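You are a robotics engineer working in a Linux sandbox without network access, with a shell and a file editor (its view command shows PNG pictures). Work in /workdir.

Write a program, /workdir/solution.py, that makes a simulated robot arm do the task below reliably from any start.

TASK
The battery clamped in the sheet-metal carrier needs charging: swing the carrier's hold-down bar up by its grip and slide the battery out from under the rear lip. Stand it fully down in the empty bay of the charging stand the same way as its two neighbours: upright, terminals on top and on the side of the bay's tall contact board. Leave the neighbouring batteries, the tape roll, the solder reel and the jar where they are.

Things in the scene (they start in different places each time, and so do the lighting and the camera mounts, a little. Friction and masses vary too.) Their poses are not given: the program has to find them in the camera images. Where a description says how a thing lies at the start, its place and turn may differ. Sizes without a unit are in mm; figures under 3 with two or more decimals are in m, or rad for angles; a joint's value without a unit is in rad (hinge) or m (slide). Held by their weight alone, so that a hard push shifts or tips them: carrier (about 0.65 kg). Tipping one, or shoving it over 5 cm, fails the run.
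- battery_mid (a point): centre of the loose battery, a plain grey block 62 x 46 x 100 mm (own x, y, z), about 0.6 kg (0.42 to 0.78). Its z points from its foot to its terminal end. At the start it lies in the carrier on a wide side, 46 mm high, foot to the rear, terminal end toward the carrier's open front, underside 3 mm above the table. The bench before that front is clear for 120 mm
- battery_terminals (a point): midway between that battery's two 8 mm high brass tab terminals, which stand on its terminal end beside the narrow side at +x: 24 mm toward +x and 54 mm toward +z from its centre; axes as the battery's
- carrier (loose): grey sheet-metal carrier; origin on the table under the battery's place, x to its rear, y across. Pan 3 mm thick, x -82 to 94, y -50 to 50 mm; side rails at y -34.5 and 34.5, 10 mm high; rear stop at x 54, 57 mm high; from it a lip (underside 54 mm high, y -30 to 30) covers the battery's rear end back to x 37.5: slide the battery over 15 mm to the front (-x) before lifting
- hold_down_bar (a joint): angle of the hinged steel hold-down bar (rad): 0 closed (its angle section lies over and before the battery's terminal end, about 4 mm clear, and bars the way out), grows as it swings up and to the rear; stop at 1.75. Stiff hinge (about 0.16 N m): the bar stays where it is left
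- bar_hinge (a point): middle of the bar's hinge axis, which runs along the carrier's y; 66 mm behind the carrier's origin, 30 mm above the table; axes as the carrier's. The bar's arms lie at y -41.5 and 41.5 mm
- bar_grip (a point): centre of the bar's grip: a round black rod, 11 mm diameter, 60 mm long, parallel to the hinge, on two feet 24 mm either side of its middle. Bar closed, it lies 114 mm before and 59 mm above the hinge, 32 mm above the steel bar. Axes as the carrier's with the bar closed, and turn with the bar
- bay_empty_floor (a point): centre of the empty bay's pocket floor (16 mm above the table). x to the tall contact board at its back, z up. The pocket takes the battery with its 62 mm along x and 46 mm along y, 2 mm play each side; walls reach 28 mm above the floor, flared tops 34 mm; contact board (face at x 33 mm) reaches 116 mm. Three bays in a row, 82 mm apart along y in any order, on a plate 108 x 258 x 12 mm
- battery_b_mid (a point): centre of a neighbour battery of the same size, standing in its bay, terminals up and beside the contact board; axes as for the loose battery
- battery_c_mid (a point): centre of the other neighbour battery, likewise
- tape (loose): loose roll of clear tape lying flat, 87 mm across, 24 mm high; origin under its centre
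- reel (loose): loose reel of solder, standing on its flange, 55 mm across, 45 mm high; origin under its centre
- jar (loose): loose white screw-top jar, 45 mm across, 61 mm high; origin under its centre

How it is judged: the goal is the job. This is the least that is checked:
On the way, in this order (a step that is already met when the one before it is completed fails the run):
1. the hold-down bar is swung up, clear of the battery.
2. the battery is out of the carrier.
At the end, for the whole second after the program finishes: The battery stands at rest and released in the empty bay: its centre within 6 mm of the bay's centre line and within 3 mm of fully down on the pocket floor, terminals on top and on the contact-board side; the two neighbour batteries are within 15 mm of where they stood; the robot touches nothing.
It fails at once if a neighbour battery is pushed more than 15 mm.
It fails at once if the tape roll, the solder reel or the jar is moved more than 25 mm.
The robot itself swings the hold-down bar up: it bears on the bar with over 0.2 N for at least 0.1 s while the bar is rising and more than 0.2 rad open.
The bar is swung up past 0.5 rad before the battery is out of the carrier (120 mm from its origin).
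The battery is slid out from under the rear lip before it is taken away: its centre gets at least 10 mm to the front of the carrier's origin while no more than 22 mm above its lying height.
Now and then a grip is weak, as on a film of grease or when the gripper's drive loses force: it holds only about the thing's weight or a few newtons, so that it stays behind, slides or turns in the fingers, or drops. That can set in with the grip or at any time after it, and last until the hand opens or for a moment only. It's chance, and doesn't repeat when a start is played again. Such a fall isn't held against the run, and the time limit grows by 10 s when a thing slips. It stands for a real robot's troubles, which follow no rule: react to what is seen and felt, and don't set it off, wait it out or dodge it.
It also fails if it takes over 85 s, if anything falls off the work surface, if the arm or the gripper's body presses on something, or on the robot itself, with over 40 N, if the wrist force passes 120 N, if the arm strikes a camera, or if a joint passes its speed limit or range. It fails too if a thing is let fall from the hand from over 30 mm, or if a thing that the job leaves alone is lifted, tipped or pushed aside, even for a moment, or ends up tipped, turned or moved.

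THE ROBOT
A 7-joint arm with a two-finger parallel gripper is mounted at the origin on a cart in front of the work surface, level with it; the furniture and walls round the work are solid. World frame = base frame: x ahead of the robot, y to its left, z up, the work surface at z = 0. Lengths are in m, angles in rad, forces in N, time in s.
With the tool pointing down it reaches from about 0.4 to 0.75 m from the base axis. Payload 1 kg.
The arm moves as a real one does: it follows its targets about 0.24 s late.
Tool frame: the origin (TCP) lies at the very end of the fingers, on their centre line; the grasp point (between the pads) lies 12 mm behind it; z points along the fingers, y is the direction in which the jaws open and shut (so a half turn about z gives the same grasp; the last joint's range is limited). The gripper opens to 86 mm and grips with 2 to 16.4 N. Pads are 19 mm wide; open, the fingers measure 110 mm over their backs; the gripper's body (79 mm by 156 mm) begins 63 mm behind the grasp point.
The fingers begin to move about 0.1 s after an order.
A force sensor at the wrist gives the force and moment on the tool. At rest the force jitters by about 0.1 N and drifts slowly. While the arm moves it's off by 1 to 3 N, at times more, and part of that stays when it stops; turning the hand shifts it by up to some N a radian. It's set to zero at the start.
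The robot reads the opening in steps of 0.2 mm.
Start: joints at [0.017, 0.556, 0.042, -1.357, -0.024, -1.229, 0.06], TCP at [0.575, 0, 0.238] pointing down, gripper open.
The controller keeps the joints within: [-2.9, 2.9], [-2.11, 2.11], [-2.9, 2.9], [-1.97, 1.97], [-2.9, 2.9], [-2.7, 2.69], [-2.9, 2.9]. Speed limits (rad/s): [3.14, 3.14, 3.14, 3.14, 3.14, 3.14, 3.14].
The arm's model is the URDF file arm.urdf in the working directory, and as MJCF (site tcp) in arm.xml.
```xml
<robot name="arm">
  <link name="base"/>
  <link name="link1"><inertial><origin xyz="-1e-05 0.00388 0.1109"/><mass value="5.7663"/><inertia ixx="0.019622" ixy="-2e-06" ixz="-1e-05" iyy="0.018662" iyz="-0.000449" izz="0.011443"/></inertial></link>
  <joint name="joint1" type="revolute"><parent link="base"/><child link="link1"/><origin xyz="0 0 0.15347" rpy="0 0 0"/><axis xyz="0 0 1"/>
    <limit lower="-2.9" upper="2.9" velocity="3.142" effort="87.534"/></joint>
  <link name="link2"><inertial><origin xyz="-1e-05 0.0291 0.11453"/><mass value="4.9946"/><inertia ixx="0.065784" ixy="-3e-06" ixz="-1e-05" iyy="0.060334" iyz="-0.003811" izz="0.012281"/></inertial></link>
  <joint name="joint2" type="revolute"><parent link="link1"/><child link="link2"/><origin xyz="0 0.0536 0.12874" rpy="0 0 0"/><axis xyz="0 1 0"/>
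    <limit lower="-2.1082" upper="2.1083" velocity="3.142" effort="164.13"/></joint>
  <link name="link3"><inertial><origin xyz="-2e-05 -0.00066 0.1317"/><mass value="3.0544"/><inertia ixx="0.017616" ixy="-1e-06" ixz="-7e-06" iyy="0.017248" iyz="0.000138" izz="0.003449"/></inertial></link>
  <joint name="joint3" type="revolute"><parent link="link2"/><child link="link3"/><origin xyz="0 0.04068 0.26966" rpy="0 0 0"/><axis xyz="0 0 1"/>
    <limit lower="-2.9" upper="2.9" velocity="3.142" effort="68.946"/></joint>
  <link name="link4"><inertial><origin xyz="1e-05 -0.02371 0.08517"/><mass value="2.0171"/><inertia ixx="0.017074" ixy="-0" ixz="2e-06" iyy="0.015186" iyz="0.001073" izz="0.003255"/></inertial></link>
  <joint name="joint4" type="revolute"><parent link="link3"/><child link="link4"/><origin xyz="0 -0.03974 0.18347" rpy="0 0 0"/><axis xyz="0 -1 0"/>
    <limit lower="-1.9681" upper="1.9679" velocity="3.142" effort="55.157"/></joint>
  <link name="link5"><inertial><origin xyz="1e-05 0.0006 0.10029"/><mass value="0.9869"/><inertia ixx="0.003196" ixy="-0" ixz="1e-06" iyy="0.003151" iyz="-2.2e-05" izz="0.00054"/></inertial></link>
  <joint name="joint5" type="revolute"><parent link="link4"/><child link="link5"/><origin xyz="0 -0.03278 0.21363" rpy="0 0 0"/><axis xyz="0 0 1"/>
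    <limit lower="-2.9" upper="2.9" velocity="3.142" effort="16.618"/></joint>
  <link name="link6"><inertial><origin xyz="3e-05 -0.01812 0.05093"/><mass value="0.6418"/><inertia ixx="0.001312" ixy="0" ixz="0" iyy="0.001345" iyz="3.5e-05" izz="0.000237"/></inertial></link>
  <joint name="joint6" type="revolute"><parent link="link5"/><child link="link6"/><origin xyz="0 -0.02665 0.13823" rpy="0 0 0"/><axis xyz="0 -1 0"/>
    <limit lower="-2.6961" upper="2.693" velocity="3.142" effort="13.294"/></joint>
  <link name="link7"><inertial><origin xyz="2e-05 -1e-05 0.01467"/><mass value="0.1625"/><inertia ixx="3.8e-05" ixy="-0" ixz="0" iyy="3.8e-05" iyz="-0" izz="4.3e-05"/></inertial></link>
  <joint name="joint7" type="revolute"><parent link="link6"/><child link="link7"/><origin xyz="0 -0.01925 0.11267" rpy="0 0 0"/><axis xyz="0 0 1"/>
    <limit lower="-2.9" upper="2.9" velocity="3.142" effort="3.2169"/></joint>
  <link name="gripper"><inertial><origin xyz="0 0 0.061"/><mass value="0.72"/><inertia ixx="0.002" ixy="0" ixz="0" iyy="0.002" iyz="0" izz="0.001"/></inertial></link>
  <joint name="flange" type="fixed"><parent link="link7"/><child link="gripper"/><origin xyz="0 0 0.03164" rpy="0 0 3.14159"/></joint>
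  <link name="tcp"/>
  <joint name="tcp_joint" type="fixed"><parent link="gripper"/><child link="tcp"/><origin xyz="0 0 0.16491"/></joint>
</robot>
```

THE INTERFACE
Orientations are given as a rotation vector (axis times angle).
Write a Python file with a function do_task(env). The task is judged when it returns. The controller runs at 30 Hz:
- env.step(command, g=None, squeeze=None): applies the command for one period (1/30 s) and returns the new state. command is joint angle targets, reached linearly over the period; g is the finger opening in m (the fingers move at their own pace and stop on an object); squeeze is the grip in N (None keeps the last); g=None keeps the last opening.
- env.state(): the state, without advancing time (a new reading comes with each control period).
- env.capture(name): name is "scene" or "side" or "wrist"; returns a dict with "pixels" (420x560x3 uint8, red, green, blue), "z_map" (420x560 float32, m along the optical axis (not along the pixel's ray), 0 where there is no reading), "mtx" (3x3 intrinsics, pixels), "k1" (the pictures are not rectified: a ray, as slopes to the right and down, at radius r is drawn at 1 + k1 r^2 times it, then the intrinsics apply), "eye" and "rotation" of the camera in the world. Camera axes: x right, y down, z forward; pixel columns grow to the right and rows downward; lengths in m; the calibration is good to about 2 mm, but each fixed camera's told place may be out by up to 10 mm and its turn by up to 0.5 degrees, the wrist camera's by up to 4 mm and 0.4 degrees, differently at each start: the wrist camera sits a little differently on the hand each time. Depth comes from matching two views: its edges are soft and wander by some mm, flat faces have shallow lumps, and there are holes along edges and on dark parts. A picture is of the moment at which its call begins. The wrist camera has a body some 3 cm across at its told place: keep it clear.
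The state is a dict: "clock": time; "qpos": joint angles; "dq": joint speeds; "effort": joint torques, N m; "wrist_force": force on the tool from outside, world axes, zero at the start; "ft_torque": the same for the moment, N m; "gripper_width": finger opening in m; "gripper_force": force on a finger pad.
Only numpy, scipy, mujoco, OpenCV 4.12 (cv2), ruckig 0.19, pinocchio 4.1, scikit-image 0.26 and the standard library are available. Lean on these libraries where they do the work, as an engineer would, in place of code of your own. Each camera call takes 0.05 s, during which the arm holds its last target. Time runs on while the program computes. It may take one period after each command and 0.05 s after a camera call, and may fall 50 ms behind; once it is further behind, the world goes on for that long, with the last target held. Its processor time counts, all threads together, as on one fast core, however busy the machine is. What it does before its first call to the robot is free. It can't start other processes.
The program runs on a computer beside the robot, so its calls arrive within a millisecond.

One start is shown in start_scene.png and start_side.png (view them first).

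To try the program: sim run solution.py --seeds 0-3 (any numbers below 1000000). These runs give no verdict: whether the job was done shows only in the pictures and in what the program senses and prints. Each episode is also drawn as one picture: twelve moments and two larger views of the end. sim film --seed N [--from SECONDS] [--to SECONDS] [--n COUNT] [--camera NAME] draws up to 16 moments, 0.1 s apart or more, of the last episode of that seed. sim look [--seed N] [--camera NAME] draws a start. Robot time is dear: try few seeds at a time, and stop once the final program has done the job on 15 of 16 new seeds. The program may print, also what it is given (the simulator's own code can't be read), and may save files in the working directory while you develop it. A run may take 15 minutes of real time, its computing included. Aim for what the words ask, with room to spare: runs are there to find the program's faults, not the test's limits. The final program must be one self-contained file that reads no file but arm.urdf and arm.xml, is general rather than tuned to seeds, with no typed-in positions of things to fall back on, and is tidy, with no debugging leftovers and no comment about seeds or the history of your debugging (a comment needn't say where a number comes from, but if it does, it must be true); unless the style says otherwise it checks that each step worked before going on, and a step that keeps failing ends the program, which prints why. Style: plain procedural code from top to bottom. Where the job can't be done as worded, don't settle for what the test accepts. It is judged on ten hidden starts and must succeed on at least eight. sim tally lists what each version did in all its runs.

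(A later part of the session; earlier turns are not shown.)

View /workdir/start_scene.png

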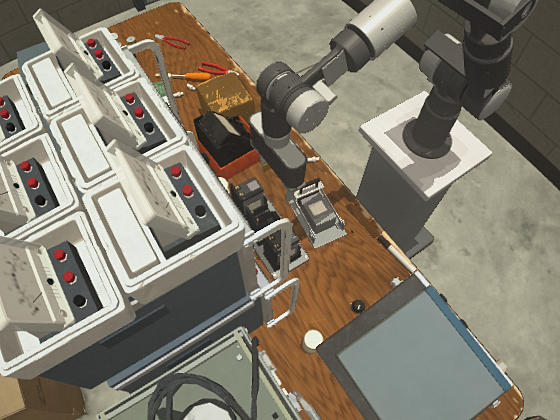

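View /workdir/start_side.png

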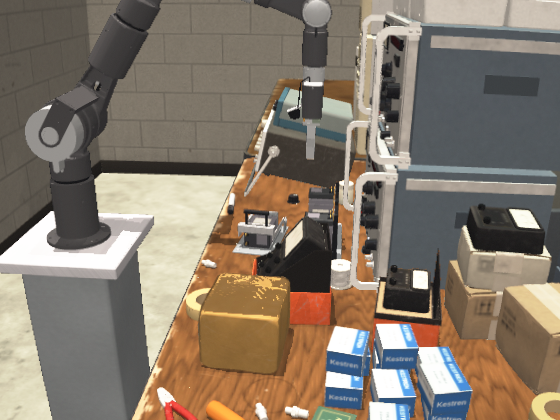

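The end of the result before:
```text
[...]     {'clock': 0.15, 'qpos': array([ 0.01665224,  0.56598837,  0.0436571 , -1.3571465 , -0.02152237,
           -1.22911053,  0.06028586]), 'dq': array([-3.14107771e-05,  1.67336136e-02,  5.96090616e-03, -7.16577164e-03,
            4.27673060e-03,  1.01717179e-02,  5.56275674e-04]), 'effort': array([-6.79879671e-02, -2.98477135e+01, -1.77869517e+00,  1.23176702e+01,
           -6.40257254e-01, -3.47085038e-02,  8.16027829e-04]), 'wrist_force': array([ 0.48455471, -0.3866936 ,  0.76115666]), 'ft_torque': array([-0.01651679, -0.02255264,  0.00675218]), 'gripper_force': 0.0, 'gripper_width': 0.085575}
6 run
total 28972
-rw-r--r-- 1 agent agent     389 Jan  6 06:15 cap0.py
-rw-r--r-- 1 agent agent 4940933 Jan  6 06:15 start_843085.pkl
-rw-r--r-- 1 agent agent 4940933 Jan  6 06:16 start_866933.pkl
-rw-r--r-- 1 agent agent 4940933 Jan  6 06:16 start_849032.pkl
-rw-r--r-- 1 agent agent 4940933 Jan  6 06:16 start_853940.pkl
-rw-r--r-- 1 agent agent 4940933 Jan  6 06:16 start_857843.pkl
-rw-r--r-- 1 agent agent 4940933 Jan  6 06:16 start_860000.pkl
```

```bash
cd /workdir/dev; i=0; for n in 849032 866933 843085 853940 860000 857843; do mv start_$n.pkl s$i.pkl; i=$((i+1)); done
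cat > u.py <<'E'
import numpy as np, pickle, cv2
from scipy.spatial.transform import Rotation as Rot
def cloud(c):
    K=c['mtx'];v,u=np.mgrid[:420,:560]
    xd=(u-K[0,2])/K[0,0];yd=(v-K[1,2])/K[1,1];x,y=xd,yd
    for _ in range(10):
        s=1+c['k1']*(x*x+y*y);x,y=xd/s,yd/s
    z=c['z_map'];P=np.dstack([x*z,y*z,z])
    return P@Rot.from_rotvec(c['rotation']).as_matrix().T+c['eye'],z>0
def hmap(cs,x0=.3,x1=.9,y0=-.45,y1=.45,r=.002,zmax=.6):
    H=np.full((int((x1-x0)/r),int((y1-y0)/r)),-1.);C=np.zeros(H.shape+(3,),np.uint8)
    for c in cs:
        P,m=cloud(c);col=c['pixels'][m];P=P[m]
        o=np.argsort(P[:,2]);P=P[o];col=col[o]
        i=((x1-P[:,0])/r).astype(int);j=((y1-P[:,1])/r).astype(int)
        k=(i>=0)&(i<H.shape[0])&(j>=0)&(j<H.shape[1])&(P[:,2]<zmax)
        i,j,P,col=i[k],j[k],P[k],col[k];k=P[:,2]>H[i,j]
        H[i[k],j[k]]=P[k,2];C[i[k],j[k]]=col[k]
    return H,C
def cm(H,lo,hi):
    im=cv2.applyColorMap((np.clip((H-lo)/(hi-lo),0,1)*255).astype(np.uint8),cv2.COLORMAP_TURBO);im[H<-.5]=0;return im
E
python3 -c "
from u import *
D=[pickle.load(open(f's{i}.pkl','rb')) for i in range(6)]
w=[d['wrist']['pixels'][...,::-1] for d in D]
cv2.imwrite('a.png',np.vstack([np.hstack(w[:3]),np.hstack(w[3:])]))
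w=[]
for d in D:
    P,m=cloud(d['wrist']);w.append(cm(np.where(m,P[...,2],-1),-.01,.15))
cv2.imwrite('b.png',np.vstack([np.hstack(w[:3]),np.hstack(w[3:])]))
w=[cv2.resize(cm(hmap([d[n] for n in('scene','side','wrist')],r=.004)[0],-.02,.5),None,fx=2.5,fy=2.5,interpolation=0) for d in D]
cv2.imwrite('c.png',np.vstack([np.hstack(w[:3]),np.hstack(w[3:])]))
"; python3 -c "import matplotlib"
```

View /workdir/dev/a.png

View /workdir/dev/b.png

View /workdir/dev/c.png

```text
Traceback (most recent call last):
  File "<string>", line 1, in <module>
    import matplotlib
ModuleNotFoundError: No module named 'matplotlib'
```

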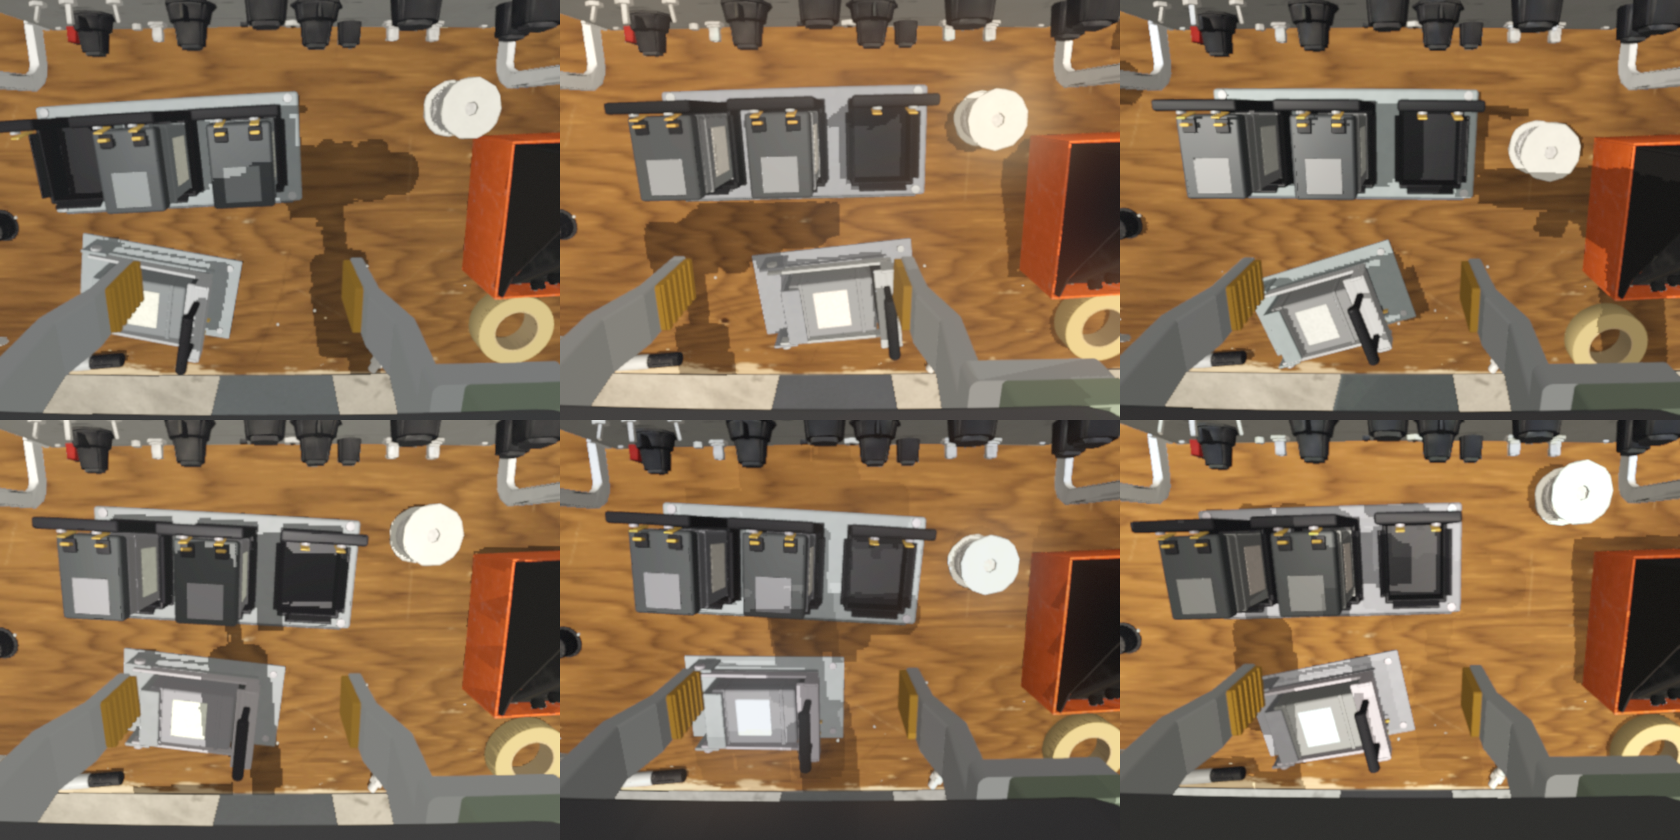

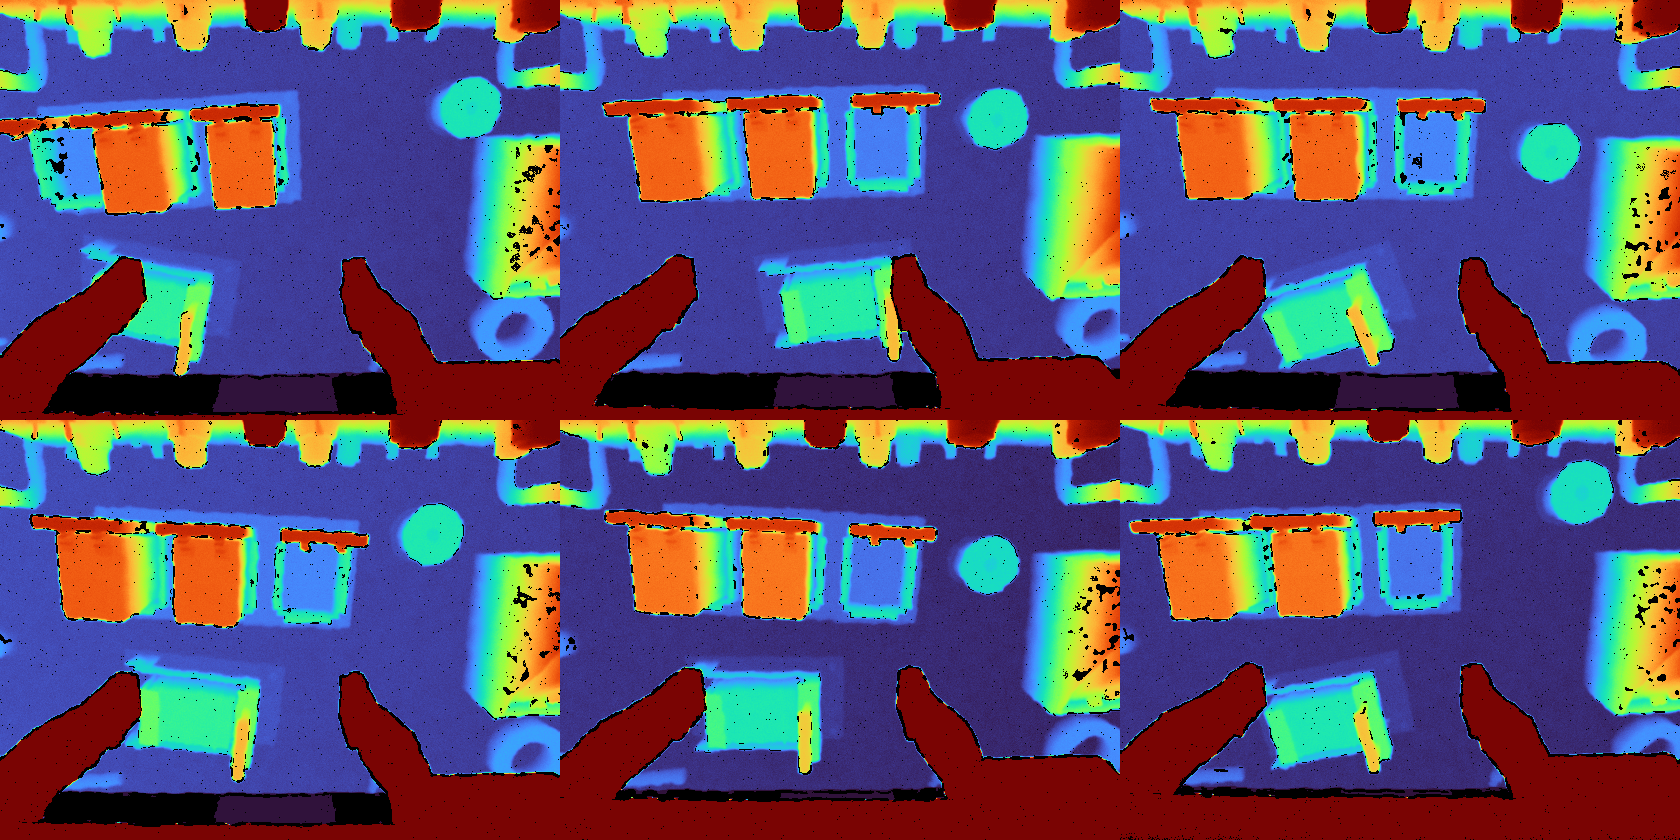

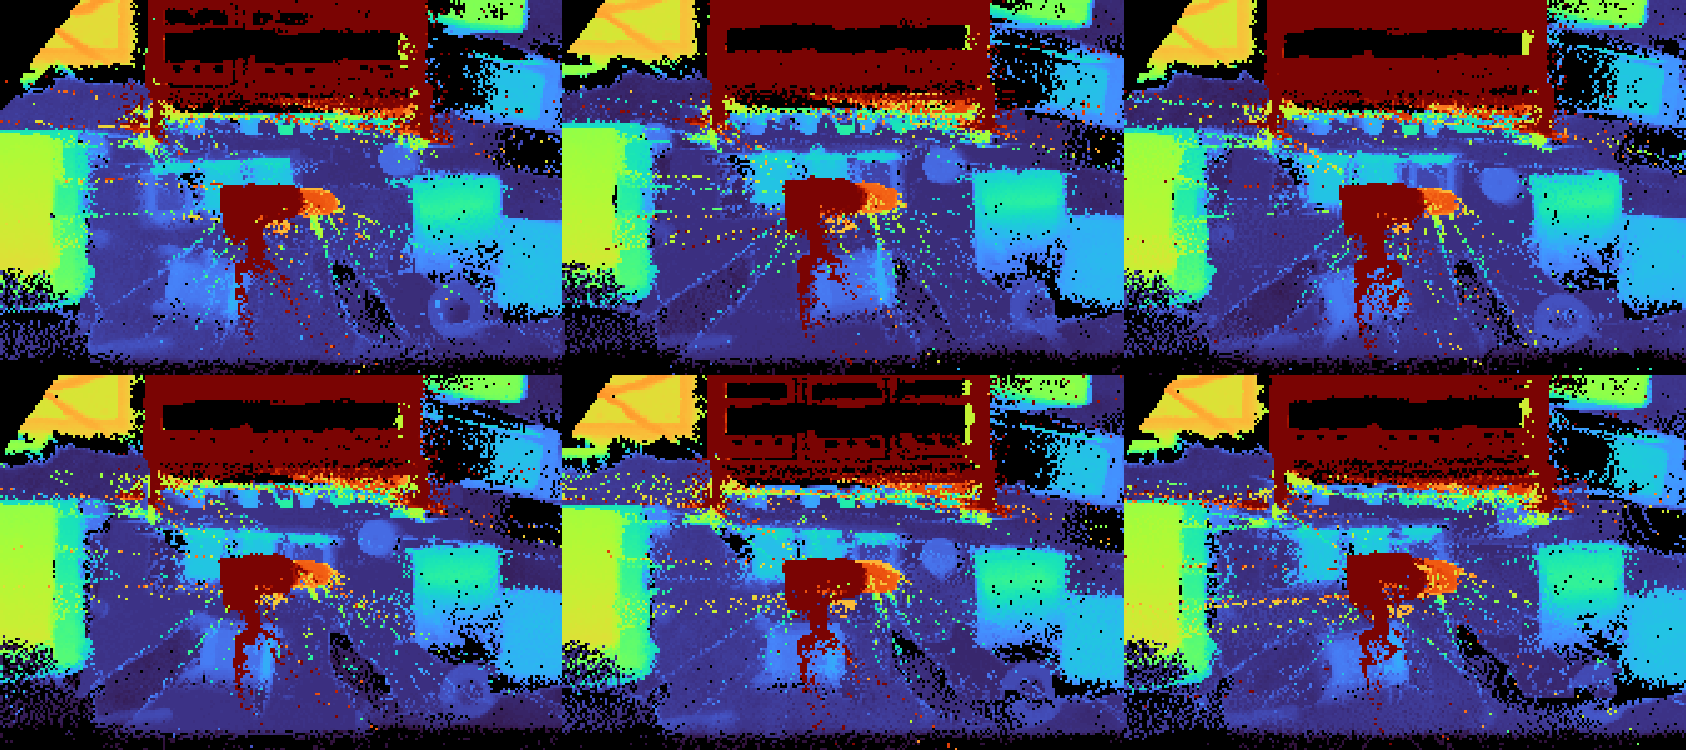

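```bash
cd /workdir; for s in $(seq 6 35); do sim look --seed $s --camera wrist >/dev/null; done; cd dev; python3 -c "
from u import *
w=[cv2.putText(cv2.resize(cv2.imread(f'../pics/look_{i}.png'),(336,252),interpolation=cv2.INTER_AREA),str(i),(5,245),0,.7,(0,255,255),2) for i in range(6,36)]
cv2.imwrite('a.png',np.vstack([np.hstack(w[i*5:i*5+5]) for i in range(6)]))
import mujoco
m=mujoco.MjModel.from_xml_path('../arm.xml');d=mujoco.MjData(m)
im=np.zeros((900,1600,3),np.uint8)
for s in range(6):
  D=pickle.load(open(f's{s}.pkl','rb'))
  d.qpos[:]=D['state']['qpos'];mujoco.mj_kinematics(m,d);R=d.site_xmat[0].reshape(3,3);p=d.site_xpos[0]
  if s==0:print(p,R.round(3),R.T@(D['wrist']['eye']-p),(R.T@Rot.from_rotvec(D['wrist']['rotation']).as_matrix()).round(3))
  for n,col in (('scene',(255,100,0)),('side',(0,255,0)),('wrist',(0,0,255))):
    if s>0 and n!='wrist':continue
    P,k=cloud(D[n]);L=(P[k]-p)@R;L=L[(abs(L[:,0])<.11)&(abs(L[:,1])<.15)&(L[:,2]<.02)&(L[:,2]>-.4)]
    for a in(0,1): im[(850+L[:,2]*2000).astype(int),(400+800*a+L[:,a]*2000).astype(int)]=col
  P,k=cloud(D['wrist']);P=P[k]
  for y0 in np.arange(-.25,.25,.05):
    Q=P[(P[:,1]>y0)&(P[:,1]<y0+.05)&(P[:,0]>.665)&(P[:,2]>.055)]
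    if s==1 and len(Q):print(round(y0,2),np.percentile(Q[:,0],1).round(3),Q[:,2].max().round(3))
im=cv2.dilate(im,np.ones((2,2)))
for z in range(50,900,100):im[z,:]=70
for z in range(0,1600,100):im[:,z]=70
cv2.imwrite('b.png',im)
cv2.imwrite('c.png',np.hstack([cv2.resize(D['side']['pixels'][0:300,200:420,::-1],None,fx=3,fy=3,interpolation=cv2.INTER_CUBIC),cv2.resize(D['scene']['pixels'][0:300,180:420,::-1],None,fx=3,fy=3,interpolation=cv2.INTER_CUBIC)]))
"
```

View /workdir/dev/a.png

View /workdir/dev/b.png

View /workdir/dev/c.png

```text
[ WARN:0@0.353] global loadsave.cpp:275 findDecoder imread_('../pics/look_33.png'): can't open/read file: check file path/integrity
Traceback (most recent call last):
  File "<string>", line 3, in <module>
    w=[cv2.putText(cv2.resize(cv2.imread(f'../pics/look_{i}.png'),(336,252),interpolation=cv2.INTER_AREA),str(i),(5,245),0,.7,(0,255,255),2) for i in range(6,36)]
                   ~~~~~~~~~~^^^^^^^^^^^^^^^^^^^^^^^^^^^^^^^^^^^^^^^^^^^^^^^^^^^^^^^^^^^^^^^^^^^^^^^^^^^^
cv2.error: OpenCV(4.12.0) /io/opencv/modules/imgproc/src/resize.cpp:4208: error: (-215:Assertion failed) !ssize.empty() in function 'resize'
```

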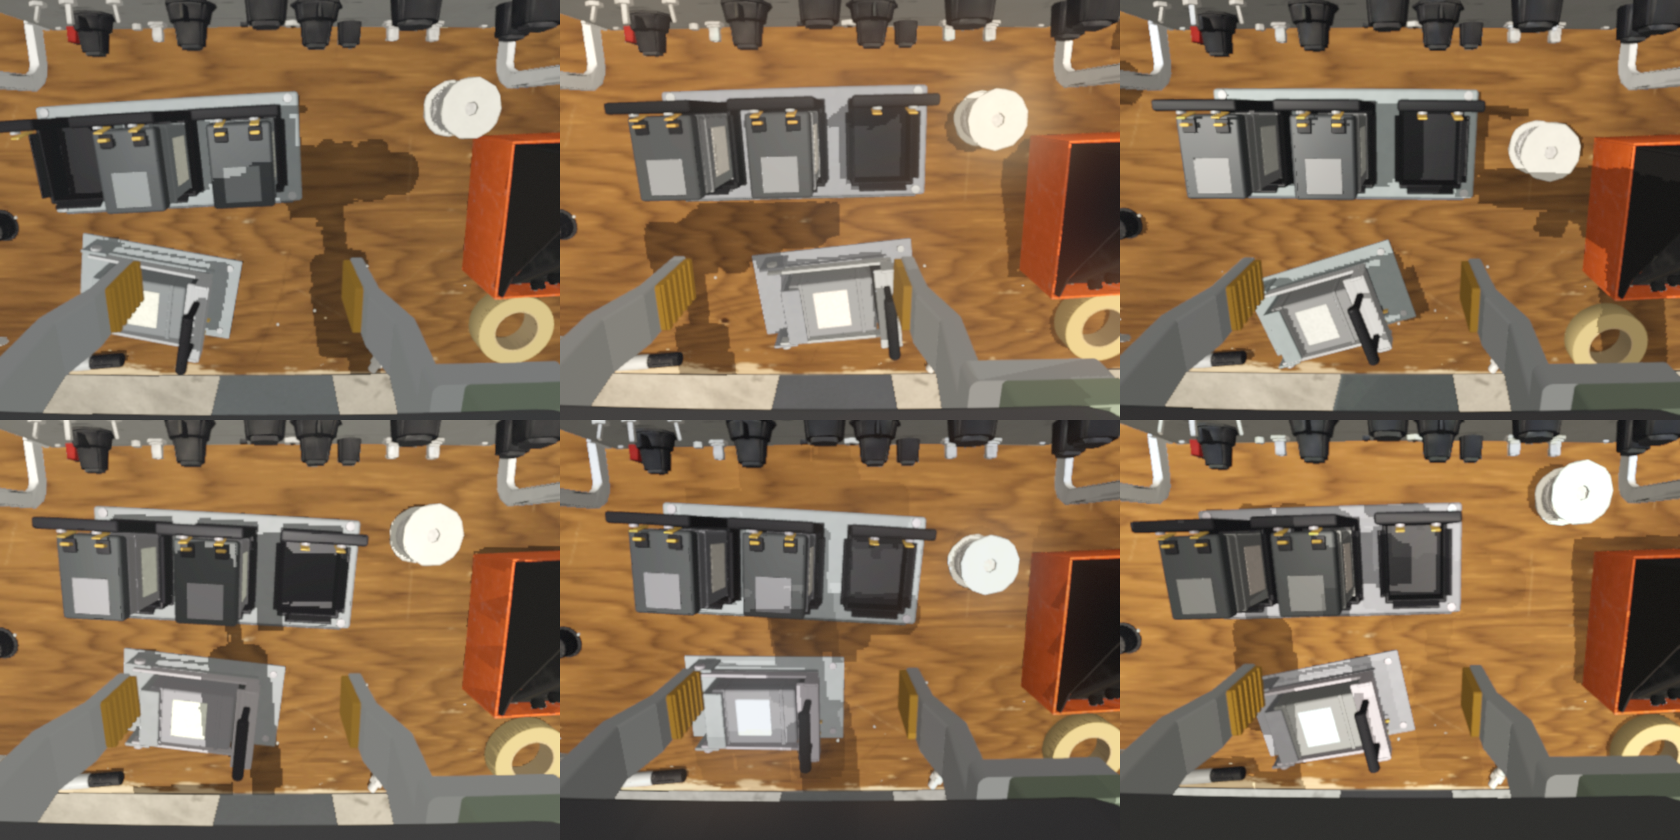

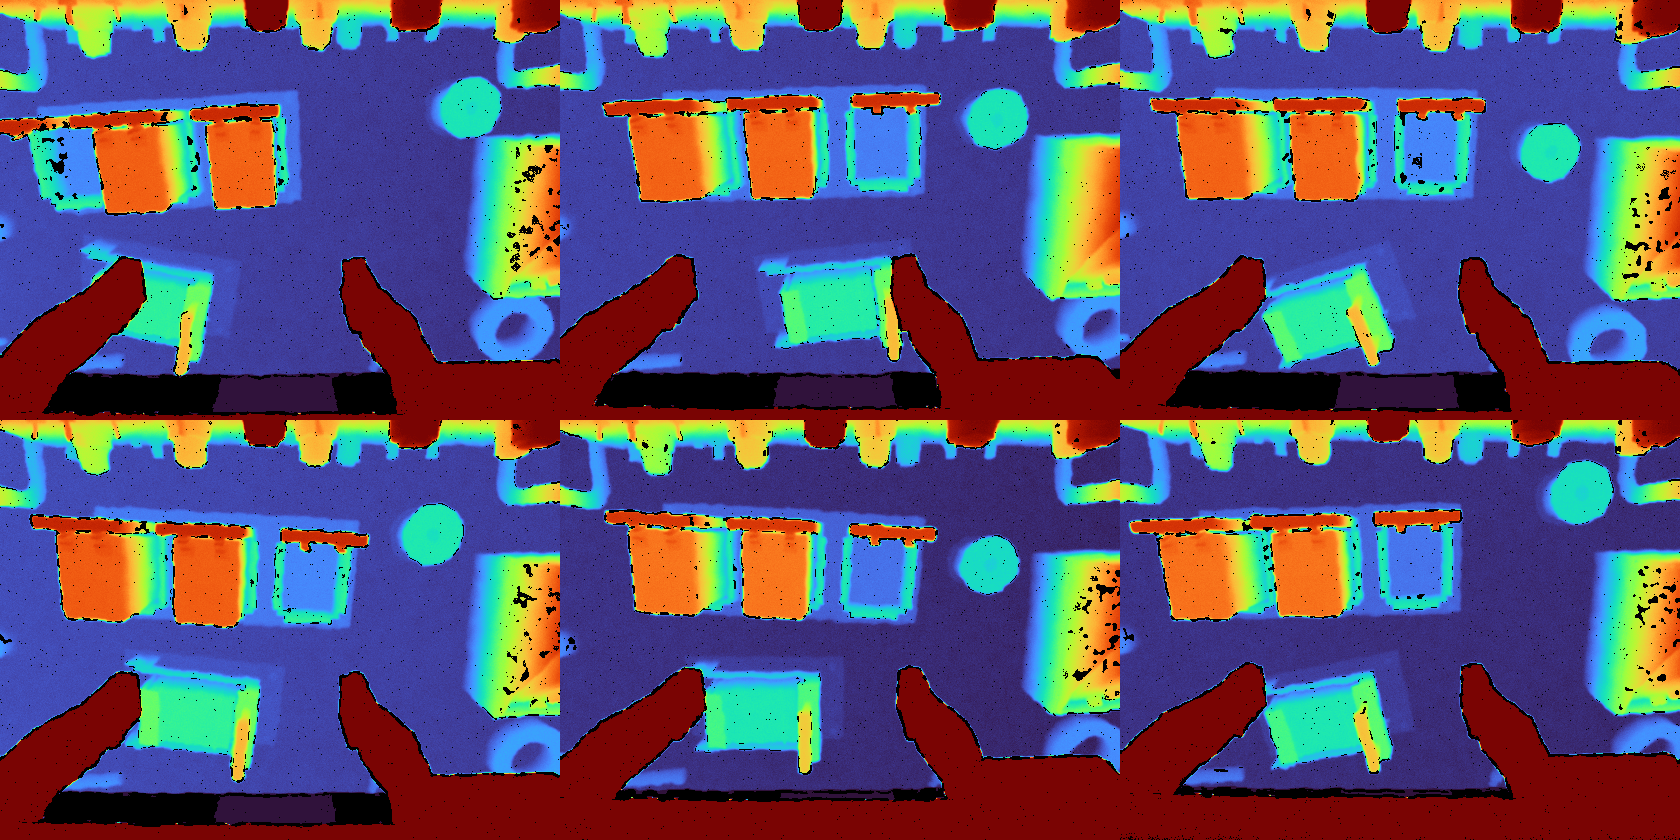

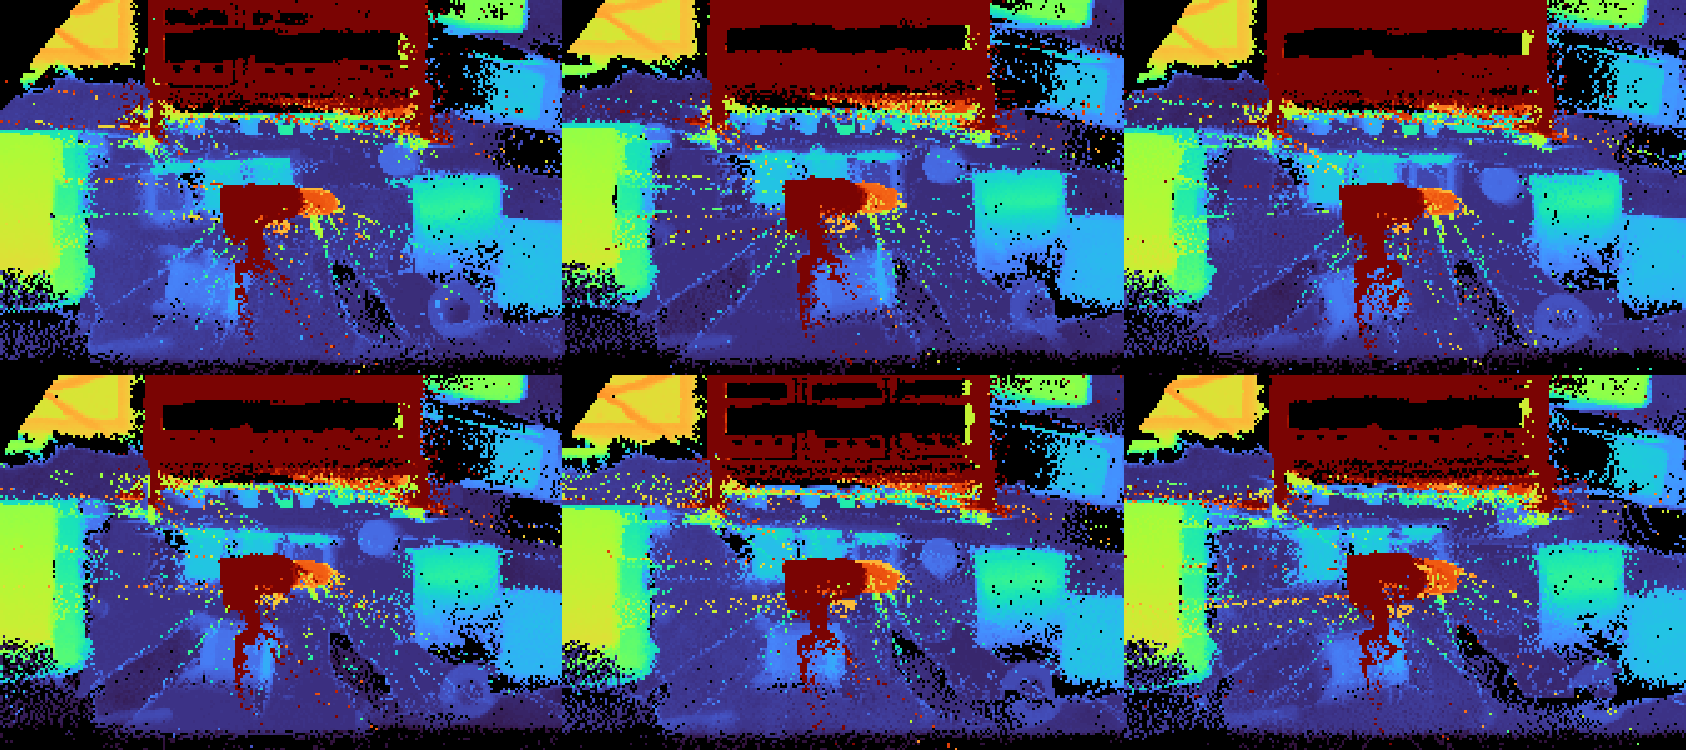

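```bash
cd /workdir; ls pics | tr '\n' ' '; sim look --seed 33 --camera wrist; cd dev; cat > t1.py <<'E'
from u import *
w=[cv2.putText(cv2.resize(cv2.imread(f'../pics/look_{i}.png'),(336,252),interpolation=cv2.INTER_AREA),str(i),(5,245),0,.7,(0,255,255),2) for i in range(6,31)]
cv2.imwrite('a.png',np.vstack([np.hstack(w[i*5:i*5+5]) for i in range(5)]))
import mujoco
m=mujoco.MjModel.from_xml_path('../arm.xml');d=mujoco.MjData(m)
im=np.zeros((900,1600,3),np.uint8)
for s in range(6):
  D=pickle.load(open(f's{s}.pkl','rb'))
  d.qpos[:]=D['state']['qpos'];mujoco.mj_kinematics(m,d);R=d.site_xmat[0].reshape(3,3);p=d.site_xpos[0]
  if s==0:print(p,R.round(3),R.T@(D['wrist']['eye']-p),(R.T@Rot.from_rotvec(D['wrist']['rotation']).as_matrix()).round(3))
  for n,col in (('scene',(255,100,0)),('side',(0,255,0)),('wrist',(0,0,255))):
    if s>0 and n!='wrist':continue
    P,k=cloud(D[n]);L=(P[k]-p)@R;L=L[(abs(L[:,0])<.11)&(abs(L[:,1])<.15)&(L[:,2]<.02)&(L[:,2]>-.4)]
    for a in(0,1): im[(850+L[:,2]*2000).astype(int),(400+800*a+L[:,a]*2000).astype(int)]=col
  P,k=cloud(D['wrist']);P=P[k]
  for y0 in np.arange(-.25,.25,.05):
    Q=P[(P[:,1]>y0)&(P[:,1]<y0+.05)&(P[:,0]>.665)&(P[:,2]>.055)]
    if s==1 and len(Q):print(round(y0,2),np.percentile(Q[:,0],1).round(3),Q[:,2].max().round(3))
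im=cv2.dilate(im,np.ones((2,2)))
for z in range(50,900,100):im[z,:]=70
for z in range(0,1600,100):im[:,z]=70
cv2.imwrite('b.png',im)
cv2.imwrite('c.png',np.hstack([cv2.resize(D['side']['pixels'][0:300,200:420,::-1],None,fx=3,fy=3,interpolation=cv2.INTER_CUBIC),cv2.resize(D['scene']['pixels'][0:300,180:420,::-1],None,fx=3,fy=3,interpolation=cv2.INTER_CUBIC)]))
E
python3 t1.py
```

```text
look_1.png look_10.png look_11.png look_12.png look_13.png look_14.png look_15.png look_16.png look_17.png look_18.png look_19.png look_2.png look_20.png look_21.png look_22.png look_23.png look_24.png look_25.png look_26.png look_27.png look_28.png look_29.png look_3.png look_30.png look_31.png look_32.png look_4.png look_5.png look_6.png look_7.png look_8.png look_9.png picture: /workdir/pics/look_33.png
[0.57455044 0.00139315 0.23239408] [[ 1.     0.001 -0.01 ]
 [ 0.001 -1.     0.003]
 [-0.01  -0.003 -1.   ]] [ 0.06653406  0.01928228 -0.14559406] [[ 0.001 -0.968 -0.251]
 [ 1.     0.001  0.   ]
 [ 0.    -0.251  0.968]]
-0.25 0.665 0.114
-0.2 0.693 0.155
-0.15 0.694 0.152
-0.1 0.692 0.154
-0.05 0.687 0.169
-0.0 0.688 0.168
0.05 0.688 0.111
0.1 0.688 0.119
0.15 0.705 0.111
0.2 0.665 0.078
```

View /workdir/dev/a.png

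View /workdir/dev/b.png

View /workdir/dev/c.png

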